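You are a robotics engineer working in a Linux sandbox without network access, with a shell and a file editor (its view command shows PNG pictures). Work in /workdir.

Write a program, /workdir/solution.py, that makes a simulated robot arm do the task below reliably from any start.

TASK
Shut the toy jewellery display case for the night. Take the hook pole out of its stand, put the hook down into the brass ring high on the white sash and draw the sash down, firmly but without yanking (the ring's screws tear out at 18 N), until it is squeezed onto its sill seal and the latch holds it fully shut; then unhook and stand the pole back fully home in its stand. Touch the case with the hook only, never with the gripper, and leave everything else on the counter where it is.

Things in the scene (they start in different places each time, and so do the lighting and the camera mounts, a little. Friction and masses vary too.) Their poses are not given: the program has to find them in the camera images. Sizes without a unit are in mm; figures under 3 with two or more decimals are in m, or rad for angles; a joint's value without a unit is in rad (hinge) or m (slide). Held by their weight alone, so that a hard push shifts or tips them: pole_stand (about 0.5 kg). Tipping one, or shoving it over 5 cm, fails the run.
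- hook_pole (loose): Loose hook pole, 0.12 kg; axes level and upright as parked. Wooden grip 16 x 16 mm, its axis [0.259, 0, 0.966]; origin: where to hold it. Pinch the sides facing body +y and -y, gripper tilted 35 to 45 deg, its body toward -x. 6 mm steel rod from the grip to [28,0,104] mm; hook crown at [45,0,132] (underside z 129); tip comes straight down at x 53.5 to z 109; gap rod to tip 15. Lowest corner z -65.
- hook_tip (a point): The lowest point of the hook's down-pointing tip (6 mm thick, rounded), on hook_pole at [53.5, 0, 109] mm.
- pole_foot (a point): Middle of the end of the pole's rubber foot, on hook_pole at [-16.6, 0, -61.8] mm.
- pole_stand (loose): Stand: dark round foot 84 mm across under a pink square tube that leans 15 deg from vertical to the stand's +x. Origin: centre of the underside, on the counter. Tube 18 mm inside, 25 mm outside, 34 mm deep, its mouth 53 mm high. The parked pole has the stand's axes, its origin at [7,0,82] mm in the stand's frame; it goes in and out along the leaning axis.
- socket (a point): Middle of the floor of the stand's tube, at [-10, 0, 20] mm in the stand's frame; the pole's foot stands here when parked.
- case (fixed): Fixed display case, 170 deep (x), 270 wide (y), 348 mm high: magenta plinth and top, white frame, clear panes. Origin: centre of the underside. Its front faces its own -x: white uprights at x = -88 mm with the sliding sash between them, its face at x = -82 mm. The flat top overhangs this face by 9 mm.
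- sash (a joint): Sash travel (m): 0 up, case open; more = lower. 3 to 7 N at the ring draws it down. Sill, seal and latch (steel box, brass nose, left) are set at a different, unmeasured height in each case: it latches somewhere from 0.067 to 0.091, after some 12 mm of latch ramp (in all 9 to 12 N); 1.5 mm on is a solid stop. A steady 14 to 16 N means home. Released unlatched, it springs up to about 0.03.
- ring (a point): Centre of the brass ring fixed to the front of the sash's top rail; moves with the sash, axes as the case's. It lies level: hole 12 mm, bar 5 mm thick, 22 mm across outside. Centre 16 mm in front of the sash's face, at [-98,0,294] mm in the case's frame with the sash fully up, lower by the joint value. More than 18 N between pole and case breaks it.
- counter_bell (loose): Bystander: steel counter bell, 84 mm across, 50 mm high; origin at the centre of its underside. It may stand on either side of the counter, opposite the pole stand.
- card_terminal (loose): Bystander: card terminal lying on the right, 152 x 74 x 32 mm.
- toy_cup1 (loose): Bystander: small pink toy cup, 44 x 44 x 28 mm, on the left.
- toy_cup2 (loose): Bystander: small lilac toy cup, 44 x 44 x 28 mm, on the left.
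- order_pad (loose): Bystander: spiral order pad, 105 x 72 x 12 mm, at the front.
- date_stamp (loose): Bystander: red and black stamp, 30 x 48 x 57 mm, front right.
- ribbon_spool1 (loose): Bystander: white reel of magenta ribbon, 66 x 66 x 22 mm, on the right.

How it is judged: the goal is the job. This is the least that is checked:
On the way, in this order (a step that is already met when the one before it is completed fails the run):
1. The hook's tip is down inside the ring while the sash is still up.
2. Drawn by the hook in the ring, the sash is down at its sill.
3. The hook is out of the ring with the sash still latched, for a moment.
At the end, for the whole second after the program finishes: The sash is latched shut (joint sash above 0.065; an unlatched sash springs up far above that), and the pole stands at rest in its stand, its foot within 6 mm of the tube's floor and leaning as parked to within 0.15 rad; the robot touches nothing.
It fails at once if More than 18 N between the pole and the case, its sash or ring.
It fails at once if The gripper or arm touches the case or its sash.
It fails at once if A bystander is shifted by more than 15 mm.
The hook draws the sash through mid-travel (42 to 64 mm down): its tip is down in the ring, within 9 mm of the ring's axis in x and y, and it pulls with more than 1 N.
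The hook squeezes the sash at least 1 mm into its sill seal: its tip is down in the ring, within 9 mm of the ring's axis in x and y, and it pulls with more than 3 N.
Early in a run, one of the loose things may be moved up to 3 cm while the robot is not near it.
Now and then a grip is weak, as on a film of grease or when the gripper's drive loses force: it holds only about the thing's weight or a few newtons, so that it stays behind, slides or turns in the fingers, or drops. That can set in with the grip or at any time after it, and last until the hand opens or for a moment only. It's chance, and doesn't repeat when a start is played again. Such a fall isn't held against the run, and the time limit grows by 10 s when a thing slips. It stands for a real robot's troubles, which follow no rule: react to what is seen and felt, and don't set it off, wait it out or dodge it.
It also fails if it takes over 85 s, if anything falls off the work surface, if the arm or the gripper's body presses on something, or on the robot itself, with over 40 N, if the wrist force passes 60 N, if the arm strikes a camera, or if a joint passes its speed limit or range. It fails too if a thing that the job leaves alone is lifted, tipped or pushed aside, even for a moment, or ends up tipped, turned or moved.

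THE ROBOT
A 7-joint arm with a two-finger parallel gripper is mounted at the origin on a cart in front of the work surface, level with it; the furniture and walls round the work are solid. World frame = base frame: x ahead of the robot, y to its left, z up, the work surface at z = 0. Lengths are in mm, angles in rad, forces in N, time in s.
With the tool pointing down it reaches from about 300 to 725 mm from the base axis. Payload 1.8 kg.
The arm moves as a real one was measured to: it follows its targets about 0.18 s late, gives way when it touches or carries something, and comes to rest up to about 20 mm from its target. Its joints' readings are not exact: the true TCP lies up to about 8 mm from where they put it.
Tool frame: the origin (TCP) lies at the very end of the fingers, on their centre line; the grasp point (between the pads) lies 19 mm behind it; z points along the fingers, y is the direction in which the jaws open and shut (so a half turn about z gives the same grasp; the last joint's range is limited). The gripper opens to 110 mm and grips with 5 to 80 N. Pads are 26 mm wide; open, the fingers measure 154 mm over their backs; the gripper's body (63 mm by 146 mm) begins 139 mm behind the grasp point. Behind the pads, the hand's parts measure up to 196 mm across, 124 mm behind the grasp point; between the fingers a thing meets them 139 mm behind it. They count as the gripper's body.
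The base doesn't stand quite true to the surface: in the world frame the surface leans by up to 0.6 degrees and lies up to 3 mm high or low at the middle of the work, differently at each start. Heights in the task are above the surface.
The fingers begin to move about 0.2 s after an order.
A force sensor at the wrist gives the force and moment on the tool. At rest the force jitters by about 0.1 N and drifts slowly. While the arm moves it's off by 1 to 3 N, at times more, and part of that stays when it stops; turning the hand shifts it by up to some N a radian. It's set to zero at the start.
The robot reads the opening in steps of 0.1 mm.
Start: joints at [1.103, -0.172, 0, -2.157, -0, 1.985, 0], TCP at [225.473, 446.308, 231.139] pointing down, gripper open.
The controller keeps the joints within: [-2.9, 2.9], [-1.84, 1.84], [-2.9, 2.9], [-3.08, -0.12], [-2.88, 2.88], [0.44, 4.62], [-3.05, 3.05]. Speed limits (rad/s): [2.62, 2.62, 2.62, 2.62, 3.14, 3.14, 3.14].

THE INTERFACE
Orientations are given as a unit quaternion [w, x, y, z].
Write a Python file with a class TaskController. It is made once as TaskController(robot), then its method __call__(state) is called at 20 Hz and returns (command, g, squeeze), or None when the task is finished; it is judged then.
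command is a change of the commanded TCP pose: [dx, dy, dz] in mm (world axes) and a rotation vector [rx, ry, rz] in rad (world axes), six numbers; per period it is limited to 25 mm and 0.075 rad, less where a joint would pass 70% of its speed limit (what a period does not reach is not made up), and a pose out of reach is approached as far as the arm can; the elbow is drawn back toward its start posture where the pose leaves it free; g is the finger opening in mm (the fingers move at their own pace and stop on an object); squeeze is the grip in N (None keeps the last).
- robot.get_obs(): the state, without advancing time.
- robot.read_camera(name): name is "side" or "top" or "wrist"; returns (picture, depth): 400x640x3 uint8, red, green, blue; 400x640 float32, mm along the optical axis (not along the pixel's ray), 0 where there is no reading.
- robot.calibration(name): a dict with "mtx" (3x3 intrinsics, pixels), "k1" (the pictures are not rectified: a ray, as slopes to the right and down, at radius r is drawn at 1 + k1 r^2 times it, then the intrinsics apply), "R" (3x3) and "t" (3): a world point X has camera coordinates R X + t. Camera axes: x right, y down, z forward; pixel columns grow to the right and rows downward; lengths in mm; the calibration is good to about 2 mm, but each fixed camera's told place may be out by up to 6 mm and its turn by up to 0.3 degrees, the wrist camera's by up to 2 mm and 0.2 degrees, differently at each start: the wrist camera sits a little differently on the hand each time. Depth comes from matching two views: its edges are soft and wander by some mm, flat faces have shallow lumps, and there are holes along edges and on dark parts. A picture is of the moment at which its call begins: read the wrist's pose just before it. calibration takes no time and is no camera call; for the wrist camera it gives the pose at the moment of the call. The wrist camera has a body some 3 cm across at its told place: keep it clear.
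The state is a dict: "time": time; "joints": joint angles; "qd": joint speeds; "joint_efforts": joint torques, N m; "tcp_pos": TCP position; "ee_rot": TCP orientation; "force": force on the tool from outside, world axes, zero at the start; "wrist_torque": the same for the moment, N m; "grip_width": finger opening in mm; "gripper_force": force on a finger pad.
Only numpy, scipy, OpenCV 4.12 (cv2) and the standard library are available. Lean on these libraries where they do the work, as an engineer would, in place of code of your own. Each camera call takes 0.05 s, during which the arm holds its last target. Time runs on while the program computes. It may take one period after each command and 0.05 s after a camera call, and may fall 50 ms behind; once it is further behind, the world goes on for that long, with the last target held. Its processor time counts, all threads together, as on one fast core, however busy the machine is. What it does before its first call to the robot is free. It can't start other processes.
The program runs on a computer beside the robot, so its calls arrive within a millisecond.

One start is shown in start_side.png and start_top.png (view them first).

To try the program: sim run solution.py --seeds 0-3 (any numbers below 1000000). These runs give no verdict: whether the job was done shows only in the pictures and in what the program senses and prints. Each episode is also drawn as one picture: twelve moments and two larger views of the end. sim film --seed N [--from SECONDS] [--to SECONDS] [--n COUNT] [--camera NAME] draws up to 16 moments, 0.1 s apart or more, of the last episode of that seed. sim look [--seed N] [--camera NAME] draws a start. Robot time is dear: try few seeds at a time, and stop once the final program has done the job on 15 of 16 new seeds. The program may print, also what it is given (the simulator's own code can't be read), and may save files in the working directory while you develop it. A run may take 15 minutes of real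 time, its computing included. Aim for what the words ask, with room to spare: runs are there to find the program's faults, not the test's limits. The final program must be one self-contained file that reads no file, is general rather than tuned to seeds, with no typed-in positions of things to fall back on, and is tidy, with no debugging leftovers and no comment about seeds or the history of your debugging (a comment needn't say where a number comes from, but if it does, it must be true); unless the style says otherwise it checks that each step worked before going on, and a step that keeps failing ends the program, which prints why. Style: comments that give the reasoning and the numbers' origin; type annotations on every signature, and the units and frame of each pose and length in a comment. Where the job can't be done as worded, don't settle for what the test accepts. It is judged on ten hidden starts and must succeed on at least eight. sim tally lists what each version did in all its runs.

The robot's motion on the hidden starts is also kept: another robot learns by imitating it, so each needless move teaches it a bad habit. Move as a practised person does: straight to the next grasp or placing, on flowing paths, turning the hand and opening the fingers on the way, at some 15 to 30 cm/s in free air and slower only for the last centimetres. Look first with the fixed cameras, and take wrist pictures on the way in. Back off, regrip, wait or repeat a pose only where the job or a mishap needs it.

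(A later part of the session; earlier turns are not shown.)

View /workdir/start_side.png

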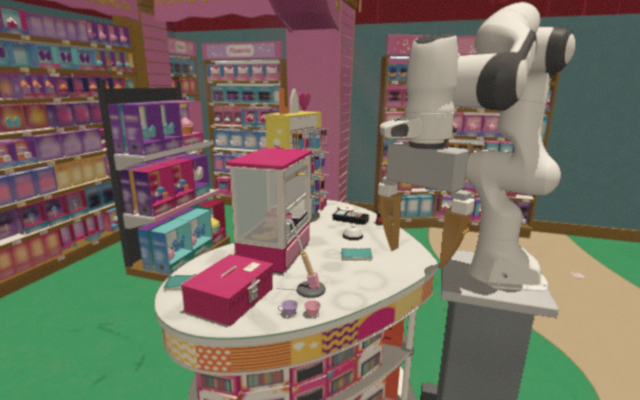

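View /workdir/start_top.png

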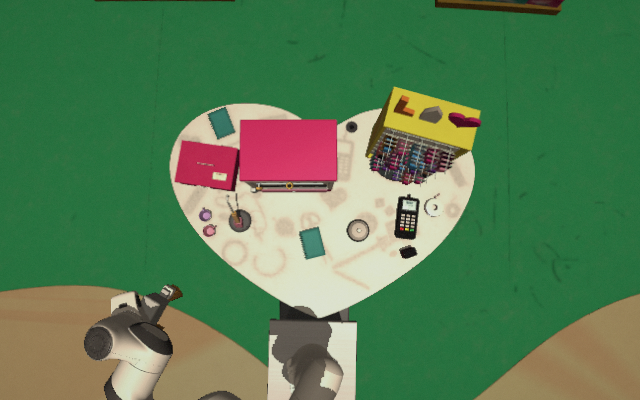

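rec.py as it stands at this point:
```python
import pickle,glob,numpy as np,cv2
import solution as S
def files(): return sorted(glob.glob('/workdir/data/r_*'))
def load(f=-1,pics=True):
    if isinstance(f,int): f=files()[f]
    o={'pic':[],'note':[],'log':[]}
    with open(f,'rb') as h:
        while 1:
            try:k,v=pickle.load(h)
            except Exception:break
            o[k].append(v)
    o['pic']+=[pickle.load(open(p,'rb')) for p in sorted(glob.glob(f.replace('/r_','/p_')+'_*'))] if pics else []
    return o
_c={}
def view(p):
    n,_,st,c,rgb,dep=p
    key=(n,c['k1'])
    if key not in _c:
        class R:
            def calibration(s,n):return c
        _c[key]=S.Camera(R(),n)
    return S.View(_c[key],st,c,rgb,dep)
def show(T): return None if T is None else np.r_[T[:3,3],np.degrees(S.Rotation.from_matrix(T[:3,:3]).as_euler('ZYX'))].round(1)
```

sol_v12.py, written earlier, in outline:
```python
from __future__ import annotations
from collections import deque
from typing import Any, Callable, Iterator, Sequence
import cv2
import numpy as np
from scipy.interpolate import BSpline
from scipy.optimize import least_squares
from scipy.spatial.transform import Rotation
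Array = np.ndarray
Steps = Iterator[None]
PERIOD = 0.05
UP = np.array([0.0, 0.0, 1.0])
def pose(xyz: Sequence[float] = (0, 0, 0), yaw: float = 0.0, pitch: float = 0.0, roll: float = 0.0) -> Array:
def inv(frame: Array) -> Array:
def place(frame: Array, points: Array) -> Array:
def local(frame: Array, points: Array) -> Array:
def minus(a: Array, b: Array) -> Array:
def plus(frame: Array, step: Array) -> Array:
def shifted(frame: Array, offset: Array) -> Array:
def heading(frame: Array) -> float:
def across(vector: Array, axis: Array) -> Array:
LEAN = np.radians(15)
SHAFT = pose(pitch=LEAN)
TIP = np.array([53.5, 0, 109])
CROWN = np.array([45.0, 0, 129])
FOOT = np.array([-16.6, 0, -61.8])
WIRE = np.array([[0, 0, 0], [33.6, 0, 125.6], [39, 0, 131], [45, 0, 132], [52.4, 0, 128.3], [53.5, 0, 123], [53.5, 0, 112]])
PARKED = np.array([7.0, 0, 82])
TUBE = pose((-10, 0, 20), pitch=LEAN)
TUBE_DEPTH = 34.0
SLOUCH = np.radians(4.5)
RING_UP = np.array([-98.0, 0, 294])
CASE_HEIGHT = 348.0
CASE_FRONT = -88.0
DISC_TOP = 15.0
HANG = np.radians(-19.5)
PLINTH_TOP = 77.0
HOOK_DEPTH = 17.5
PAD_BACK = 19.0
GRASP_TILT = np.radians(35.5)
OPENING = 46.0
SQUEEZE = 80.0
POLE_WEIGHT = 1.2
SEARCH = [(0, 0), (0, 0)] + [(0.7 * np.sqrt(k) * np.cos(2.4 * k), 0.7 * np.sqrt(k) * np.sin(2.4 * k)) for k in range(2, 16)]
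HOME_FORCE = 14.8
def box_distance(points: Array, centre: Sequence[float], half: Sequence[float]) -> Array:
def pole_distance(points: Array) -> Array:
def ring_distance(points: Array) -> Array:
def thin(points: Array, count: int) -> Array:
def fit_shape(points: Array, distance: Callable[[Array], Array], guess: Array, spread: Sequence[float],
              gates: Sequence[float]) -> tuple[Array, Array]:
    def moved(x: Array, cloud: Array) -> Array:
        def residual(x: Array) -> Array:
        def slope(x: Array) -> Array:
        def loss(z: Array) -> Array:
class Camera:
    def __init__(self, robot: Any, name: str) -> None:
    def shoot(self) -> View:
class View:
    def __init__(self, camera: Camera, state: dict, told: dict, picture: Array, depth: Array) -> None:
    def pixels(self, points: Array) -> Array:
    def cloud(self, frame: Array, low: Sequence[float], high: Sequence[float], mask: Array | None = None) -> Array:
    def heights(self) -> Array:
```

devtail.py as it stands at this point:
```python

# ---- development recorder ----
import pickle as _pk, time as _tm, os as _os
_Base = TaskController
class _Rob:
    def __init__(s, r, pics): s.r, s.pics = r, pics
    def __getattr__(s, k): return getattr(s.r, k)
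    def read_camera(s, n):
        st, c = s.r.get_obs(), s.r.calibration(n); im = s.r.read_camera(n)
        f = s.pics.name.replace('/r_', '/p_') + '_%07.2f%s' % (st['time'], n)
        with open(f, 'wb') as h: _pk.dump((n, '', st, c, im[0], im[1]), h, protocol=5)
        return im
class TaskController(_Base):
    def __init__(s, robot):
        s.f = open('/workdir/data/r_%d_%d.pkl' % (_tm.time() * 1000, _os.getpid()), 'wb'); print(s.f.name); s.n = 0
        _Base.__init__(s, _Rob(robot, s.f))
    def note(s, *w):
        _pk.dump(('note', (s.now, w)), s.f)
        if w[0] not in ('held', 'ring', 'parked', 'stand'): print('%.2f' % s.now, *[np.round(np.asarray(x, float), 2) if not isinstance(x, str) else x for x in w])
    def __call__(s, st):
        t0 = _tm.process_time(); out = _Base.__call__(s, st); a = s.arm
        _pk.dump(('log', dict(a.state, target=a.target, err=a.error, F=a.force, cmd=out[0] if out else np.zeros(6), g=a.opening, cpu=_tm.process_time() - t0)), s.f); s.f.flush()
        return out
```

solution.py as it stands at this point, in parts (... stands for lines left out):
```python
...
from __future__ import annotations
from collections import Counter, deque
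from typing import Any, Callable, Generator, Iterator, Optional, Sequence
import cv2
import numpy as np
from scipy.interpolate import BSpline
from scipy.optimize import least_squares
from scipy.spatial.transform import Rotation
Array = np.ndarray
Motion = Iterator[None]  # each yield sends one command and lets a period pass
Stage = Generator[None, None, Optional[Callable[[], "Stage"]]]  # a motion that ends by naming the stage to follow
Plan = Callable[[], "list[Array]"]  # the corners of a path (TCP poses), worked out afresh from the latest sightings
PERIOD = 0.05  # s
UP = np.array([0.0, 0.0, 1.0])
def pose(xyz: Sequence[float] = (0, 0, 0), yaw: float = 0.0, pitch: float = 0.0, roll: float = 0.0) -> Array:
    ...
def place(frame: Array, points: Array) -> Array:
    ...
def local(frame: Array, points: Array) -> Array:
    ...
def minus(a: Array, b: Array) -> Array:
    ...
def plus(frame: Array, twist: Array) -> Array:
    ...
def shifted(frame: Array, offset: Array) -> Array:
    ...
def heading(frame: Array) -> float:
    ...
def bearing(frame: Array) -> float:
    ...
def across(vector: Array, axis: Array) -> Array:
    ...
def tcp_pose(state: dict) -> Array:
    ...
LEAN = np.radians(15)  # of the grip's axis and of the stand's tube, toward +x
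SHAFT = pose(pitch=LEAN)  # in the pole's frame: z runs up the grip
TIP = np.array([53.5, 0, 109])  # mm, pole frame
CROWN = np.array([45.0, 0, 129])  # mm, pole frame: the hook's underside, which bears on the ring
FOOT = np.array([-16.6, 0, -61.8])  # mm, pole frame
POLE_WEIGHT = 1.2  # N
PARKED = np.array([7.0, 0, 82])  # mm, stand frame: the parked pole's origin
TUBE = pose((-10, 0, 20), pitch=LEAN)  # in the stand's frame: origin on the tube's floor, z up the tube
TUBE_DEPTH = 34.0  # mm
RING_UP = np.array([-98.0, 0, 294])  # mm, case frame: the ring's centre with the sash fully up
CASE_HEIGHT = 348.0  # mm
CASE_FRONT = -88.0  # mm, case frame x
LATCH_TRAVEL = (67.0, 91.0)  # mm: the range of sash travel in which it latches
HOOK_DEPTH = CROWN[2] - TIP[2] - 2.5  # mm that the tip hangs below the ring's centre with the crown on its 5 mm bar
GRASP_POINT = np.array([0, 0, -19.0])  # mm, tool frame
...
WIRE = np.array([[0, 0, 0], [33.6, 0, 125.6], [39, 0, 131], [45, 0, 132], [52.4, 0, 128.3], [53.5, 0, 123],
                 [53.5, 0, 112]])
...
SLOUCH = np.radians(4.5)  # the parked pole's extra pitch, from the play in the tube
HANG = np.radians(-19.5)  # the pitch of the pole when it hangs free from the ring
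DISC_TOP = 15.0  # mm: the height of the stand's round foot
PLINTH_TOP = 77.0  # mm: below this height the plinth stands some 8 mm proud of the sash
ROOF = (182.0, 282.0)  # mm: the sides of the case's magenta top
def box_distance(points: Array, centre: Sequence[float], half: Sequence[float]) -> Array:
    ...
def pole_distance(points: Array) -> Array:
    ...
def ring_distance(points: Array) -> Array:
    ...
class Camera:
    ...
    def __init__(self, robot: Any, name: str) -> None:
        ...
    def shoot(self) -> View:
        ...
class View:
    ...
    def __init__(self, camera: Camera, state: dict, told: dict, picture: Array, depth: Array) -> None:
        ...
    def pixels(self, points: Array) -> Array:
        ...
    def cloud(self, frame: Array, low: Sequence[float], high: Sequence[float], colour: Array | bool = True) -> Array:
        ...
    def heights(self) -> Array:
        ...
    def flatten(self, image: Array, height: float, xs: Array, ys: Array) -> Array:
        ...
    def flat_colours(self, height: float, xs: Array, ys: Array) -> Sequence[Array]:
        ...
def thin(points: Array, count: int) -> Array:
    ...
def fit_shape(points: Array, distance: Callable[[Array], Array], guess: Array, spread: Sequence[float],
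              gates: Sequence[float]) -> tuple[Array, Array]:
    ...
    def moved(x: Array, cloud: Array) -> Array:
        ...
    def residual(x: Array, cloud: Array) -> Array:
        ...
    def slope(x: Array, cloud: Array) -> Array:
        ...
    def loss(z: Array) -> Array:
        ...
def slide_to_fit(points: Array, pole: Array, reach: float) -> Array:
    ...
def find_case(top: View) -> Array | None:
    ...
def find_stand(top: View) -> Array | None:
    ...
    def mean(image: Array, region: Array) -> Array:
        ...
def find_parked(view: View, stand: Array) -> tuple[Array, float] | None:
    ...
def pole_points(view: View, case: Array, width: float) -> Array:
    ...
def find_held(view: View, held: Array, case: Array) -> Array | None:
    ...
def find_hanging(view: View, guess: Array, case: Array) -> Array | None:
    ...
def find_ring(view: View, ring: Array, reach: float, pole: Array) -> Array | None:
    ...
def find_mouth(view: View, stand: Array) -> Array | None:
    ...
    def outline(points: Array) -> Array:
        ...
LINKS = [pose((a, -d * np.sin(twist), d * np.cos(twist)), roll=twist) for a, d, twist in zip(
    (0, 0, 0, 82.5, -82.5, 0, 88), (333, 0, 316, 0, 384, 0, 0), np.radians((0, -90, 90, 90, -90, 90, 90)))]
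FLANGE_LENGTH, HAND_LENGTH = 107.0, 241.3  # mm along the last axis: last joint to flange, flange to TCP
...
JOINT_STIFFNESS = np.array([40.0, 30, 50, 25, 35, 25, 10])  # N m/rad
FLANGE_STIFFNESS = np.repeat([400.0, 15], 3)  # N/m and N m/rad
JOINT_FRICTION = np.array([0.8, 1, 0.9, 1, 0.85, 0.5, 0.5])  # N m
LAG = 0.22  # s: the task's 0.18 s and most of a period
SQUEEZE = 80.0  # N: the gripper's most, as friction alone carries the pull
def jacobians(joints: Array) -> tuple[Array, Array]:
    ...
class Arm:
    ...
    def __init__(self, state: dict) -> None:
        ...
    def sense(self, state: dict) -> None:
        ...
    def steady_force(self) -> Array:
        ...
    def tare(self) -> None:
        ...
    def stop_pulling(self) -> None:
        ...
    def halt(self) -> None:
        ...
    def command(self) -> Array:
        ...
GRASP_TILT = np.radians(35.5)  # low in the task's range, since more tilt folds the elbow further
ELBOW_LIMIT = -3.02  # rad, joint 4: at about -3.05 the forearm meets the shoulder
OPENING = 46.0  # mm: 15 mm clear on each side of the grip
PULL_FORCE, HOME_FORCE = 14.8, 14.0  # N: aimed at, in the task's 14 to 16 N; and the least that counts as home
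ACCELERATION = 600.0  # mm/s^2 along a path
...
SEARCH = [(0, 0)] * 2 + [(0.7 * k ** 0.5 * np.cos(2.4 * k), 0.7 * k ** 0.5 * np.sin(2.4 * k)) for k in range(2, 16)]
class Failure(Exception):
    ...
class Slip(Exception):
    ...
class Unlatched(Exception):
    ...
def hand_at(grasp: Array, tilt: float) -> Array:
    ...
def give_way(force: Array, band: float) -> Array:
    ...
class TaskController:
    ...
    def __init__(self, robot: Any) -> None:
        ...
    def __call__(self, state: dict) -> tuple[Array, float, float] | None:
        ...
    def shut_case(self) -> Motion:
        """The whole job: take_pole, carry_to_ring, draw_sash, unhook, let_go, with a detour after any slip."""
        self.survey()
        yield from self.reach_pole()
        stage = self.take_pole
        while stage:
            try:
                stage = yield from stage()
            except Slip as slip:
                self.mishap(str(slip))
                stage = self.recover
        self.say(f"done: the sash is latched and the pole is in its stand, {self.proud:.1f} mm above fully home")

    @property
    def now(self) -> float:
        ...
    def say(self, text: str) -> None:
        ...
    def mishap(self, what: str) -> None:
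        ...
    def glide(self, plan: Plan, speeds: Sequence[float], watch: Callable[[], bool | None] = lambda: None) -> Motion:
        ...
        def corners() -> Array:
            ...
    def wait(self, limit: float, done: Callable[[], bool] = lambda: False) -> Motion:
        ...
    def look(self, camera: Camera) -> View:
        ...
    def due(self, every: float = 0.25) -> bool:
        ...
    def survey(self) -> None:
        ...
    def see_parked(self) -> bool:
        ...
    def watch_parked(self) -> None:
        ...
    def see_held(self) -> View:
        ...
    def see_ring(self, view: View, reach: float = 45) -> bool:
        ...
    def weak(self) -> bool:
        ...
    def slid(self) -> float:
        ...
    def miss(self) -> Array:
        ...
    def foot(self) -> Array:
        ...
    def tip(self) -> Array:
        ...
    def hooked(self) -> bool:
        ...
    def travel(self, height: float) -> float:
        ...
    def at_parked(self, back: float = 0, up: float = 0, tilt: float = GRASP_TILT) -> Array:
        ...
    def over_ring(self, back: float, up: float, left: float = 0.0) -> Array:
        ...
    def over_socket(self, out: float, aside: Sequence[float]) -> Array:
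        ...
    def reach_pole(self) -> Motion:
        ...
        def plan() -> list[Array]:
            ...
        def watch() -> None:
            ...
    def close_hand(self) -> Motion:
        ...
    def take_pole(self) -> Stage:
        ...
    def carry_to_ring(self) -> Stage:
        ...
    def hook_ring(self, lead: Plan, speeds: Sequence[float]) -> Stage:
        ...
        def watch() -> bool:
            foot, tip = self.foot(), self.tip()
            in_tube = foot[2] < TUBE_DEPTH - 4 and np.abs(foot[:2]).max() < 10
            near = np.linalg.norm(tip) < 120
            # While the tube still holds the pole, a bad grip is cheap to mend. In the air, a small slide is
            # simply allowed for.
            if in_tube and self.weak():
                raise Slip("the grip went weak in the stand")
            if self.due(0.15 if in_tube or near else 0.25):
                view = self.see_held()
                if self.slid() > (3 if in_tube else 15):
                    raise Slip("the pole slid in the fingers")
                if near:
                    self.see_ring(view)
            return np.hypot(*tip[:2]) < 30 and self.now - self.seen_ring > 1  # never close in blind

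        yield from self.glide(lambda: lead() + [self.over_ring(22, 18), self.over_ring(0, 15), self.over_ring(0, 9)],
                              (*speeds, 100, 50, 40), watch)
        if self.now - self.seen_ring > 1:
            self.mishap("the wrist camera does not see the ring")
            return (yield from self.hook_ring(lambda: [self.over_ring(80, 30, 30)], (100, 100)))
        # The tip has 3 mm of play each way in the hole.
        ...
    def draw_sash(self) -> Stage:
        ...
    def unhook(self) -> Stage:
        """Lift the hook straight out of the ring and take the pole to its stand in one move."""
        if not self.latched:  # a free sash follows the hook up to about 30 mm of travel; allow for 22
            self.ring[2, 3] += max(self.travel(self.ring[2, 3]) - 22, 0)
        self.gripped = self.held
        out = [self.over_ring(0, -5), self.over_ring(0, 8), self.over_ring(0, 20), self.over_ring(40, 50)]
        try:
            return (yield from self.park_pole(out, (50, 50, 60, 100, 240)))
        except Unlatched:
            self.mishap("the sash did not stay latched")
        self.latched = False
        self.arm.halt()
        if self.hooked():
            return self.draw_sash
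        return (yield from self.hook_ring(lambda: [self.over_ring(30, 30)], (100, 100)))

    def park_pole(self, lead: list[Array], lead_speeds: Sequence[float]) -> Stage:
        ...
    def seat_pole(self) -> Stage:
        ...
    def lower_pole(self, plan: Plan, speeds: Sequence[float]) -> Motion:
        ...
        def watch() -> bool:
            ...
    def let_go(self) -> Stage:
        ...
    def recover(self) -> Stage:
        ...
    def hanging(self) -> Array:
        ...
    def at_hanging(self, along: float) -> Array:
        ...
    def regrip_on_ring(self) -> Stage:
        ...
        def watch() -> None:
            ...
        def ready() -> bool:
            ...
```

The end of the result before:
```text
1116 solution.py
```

```bash
cd /workdir && python - <<'EOF'
s=open('solution.py').read()
def rep(a,b):
    global s
    assert s.count(a)==1,a
    s=s.replace(a,b)
rep("""            return (yield from self.hook_ring(lambda: [self.over_ring(80, 30, 30)], (100, 100)))
""","""            yield from self.glide(lambda: [self.over_ring(80, 30, 30)], (100, 100))
            return (yield from self.hook_ring(lambda: [], (100,)))
""")
rep("""                stage = self.recover
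""","""                stage = self.recover
            except Unlatched:
                self.mishap("the sash did not stay latched")
                stage = self.pull_again
""")
rep("""        try:
            return (yield from self.park_pole(out, (50, 50, 60, 100, 240)))
        except Unlatched:
            self.mishap("the sash did not stay latched")
        self.latched = False
""","""        return (yield from self.park_pole(out, (50, 50, 60, 100, 240)))

    def pull_again(self) -> Stage:
        \"\"\"Go back for a sash that has come up again; usually the hook is still in the ring.\"\"\"
        self.latched = False
""")
rep("with a detour after any slip.","with a detour after any mishap.")
open('solution.py','w').write(s)
EOF
cat > devtail.py <<'EOF'

# ---- development recorder ----
import pickle as _pk, time as _tm, os as _os
_Base = TaskController
_cur = []
def _wrap(fn, tag):
    def f(*a):
        r = fn(*a)
        _cur[-1].note(tag, r and [r[0]] if tag == 'parked' else r)
        return r
    return f
find_parked = _wrap(find_parked, 'parked'); find_held = _wrap(find_held, 'held'); find_hanging = _wrap(find_hanging, 'held')
find_ring = _wrap(find_ring, 'ring'); find_mouth = _wrap(find_mouth, 'stand')
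class _Rob:
    def __init__(s, r, pics): s.r, s.pics = r, pics
    def __getattr__(s, k): return getattr(s.r, k)
    def read_camera(s, n):
        st, c = s.r.get_obs(), s.r.calibration(n); im = s.r.read_camera(n)
        f = s.pics.name.replace('/r_', '/p_') + '_%07.2f%s' % (st['time'], n)
        with open(f, 'wb') as h: _pk.dump((n, '', st, c, im[0], im[1]), h, protocol=5)
        return im
class TaskController(_Base):
    def __init__(s, robot):
        s.f = open('/workdir/data/r_%d_%d.pkl' % (_tm.time() * 1000, _os.getpid()), 'wb'); print(s.f.name); _cur.append(s)
        _Base.__init__(s, _Rob(robot, s.f))
    def note(s, *w):
        _pk.dump(('note', (s.now, w)), s.f)
        if w[0] not in ('held', 'ring', 'parked', 'stand'): print('   %.2f' % s.now, *[np.round(np.asarray(x, float), 1) if not isinstance(x, str) else x for x in w])
    def __call__(s, st):
        t0 = _tm.process_time(); out = _Base.__call__(s, st); a = s.arm
        _pk.dump(('log', dict(a.state, target=a.target, err=a.error, F=a.force, cmd=out[0] if out else np.zeros(6), g=a.opening, cpu=_tm.process_time() - t0)), s.f); s.f.flush()
        return out
def _stage(name, tag):
    def f(s, *a):
        if hasattr(s, 'held'): s.note(tag, 'tip', s.tip(), 'foot', s.foot(), 'F', s.arm.force, 'grasp@', local(s.held @ SHAFT, GRASP_POINT), 'tcp/case', local(s.case, s.arm.tcp[:3, 3]))
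        return getattr(_Base, name)(s, *a)
    setattr(TaskController, name, f)
for _n, _t in dict(carry_to_ring='grasped', draw_sash='over ring', unhook='home', let_go='stopped', recover='recover', regrip_on_ring='regrip', seat_pole='seat', pull_again='again', close_hand='close', lower_pole='lower').items(): _stage(_n, _t)
EOF
cat > t15.py <<'EOF'
from rec import *
import sol_v12 as O,sys
np.set_printoptions(suppress=True,linewidth=200)
def one(k):
  d=load(k);top=view(d['pic'][0]);case=S.find_case(top);st=S.find_stand(top)
  N={t:w for t,w in d['note']};out=[];H=[(t,w[1]) for t,w in d['note'] if w[0]=='held'];R=[(t,w[1]) for t,w in d['note'] if w[0]=='ring' and w[1] is not None]
  class Rb:
    def __init__(s,c):s.c=c
    def calibration(s,n):return s.c
  oc={}
  def ov(p):
    n,_,stt,c,rgb,dep=p
    if n not in oc: oc[n]=O.Camera(Rb(c),n)
    return O.View(oc[n],stt,c,rgb,dep)
  o=ov(d['pic'][0]);dc=np.abs(case-O.find_case(o)).max(),np.abs(st-O.find_stand(o)).max()
  dp=[0];dh=[0];dr=[0];nn=0
  for p in d['pic'][1:]:
    if p[0]!='wrist':continue
    t=p[2]['time'];v=view(p);o=ov(p)
    h=[x for tt,x in H if tt<t+.12 and x is not None]
    if not h or p[2]['grip_width']>20:
        a,b=S.find_parked(v,st),O.find_parked(o,st)
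        if (a is None)!=(b is None):nn+=1
        elif a:dp.append(np.abs(a[0]-b[0]).max())
        continue
    r=[x for tt,x in R if tt<t+.12];c=case if not r else r[-1]@S.pose((98,0,-r[-1][2,3]))
    a,b=S.find_held(v,h[-1],c),O.find_held(o,h[-1],c)
    if (a is None)!=(b is None):nn+=1;print(k,t,'held',a is None)
    elif a is not None:dh.append(np.abs(a-b).max())
    if r:
        a,b=S.find_ring(v,r[-1],45,v.tcp@h[-1]),O.find_ring(o,r[-1],45,v.tcp@h[-1])
        if (a is None)!=(b is None):nn+=1
        elif a is not None:dr.append(np.abs(a-b).max())
  return k,np.round(dc,2),nn,np.round([max(dp),max(dh),max(dr)],2)
from multiprocessing import Pool
for r in Pool(4).map(one,range(2,21),1):print(*r)
EOF
OMP_NUM_THREADS=1 python t15.py
```

```text
2 [0. 0.] 0 [0 0 0]
3 [0. 0.] 0 [0 0 0]
4 [0. 0.] 0 [0 0 0]
5 [0. 0.] 0 [0 0 0]
6 [0. 0.] 0 [0 0 0]
7 [0. 0.] 0 [0.   0.15 0.  ]
8 [0. 0.] 0 [0 0 0]
9 [0. 0.] 0 [0 0 0]
10 [0. 0.] 0 [0.   0.07 0.  ]
11 [0. 0.] 0 [0.   0.07 0.  ]
12 [0. 0.] 0 [0 0 0]
13 [0. 0.] 0 [0 0 0]
14 [0. 0.] 0 [0 0 0]
15 [0. 0.] 0 [0 0 0]
16 [0. 0.] 0 [0.   0.16 0.  ]
17 [0. 0.] 0 [0.   0.17 0.  ]
18 [0. 0.] 0 [0 0 0]
19 [0. 0.] 0 [0 0 0]
20 [0. 0.] 0 [0 0 0]
```

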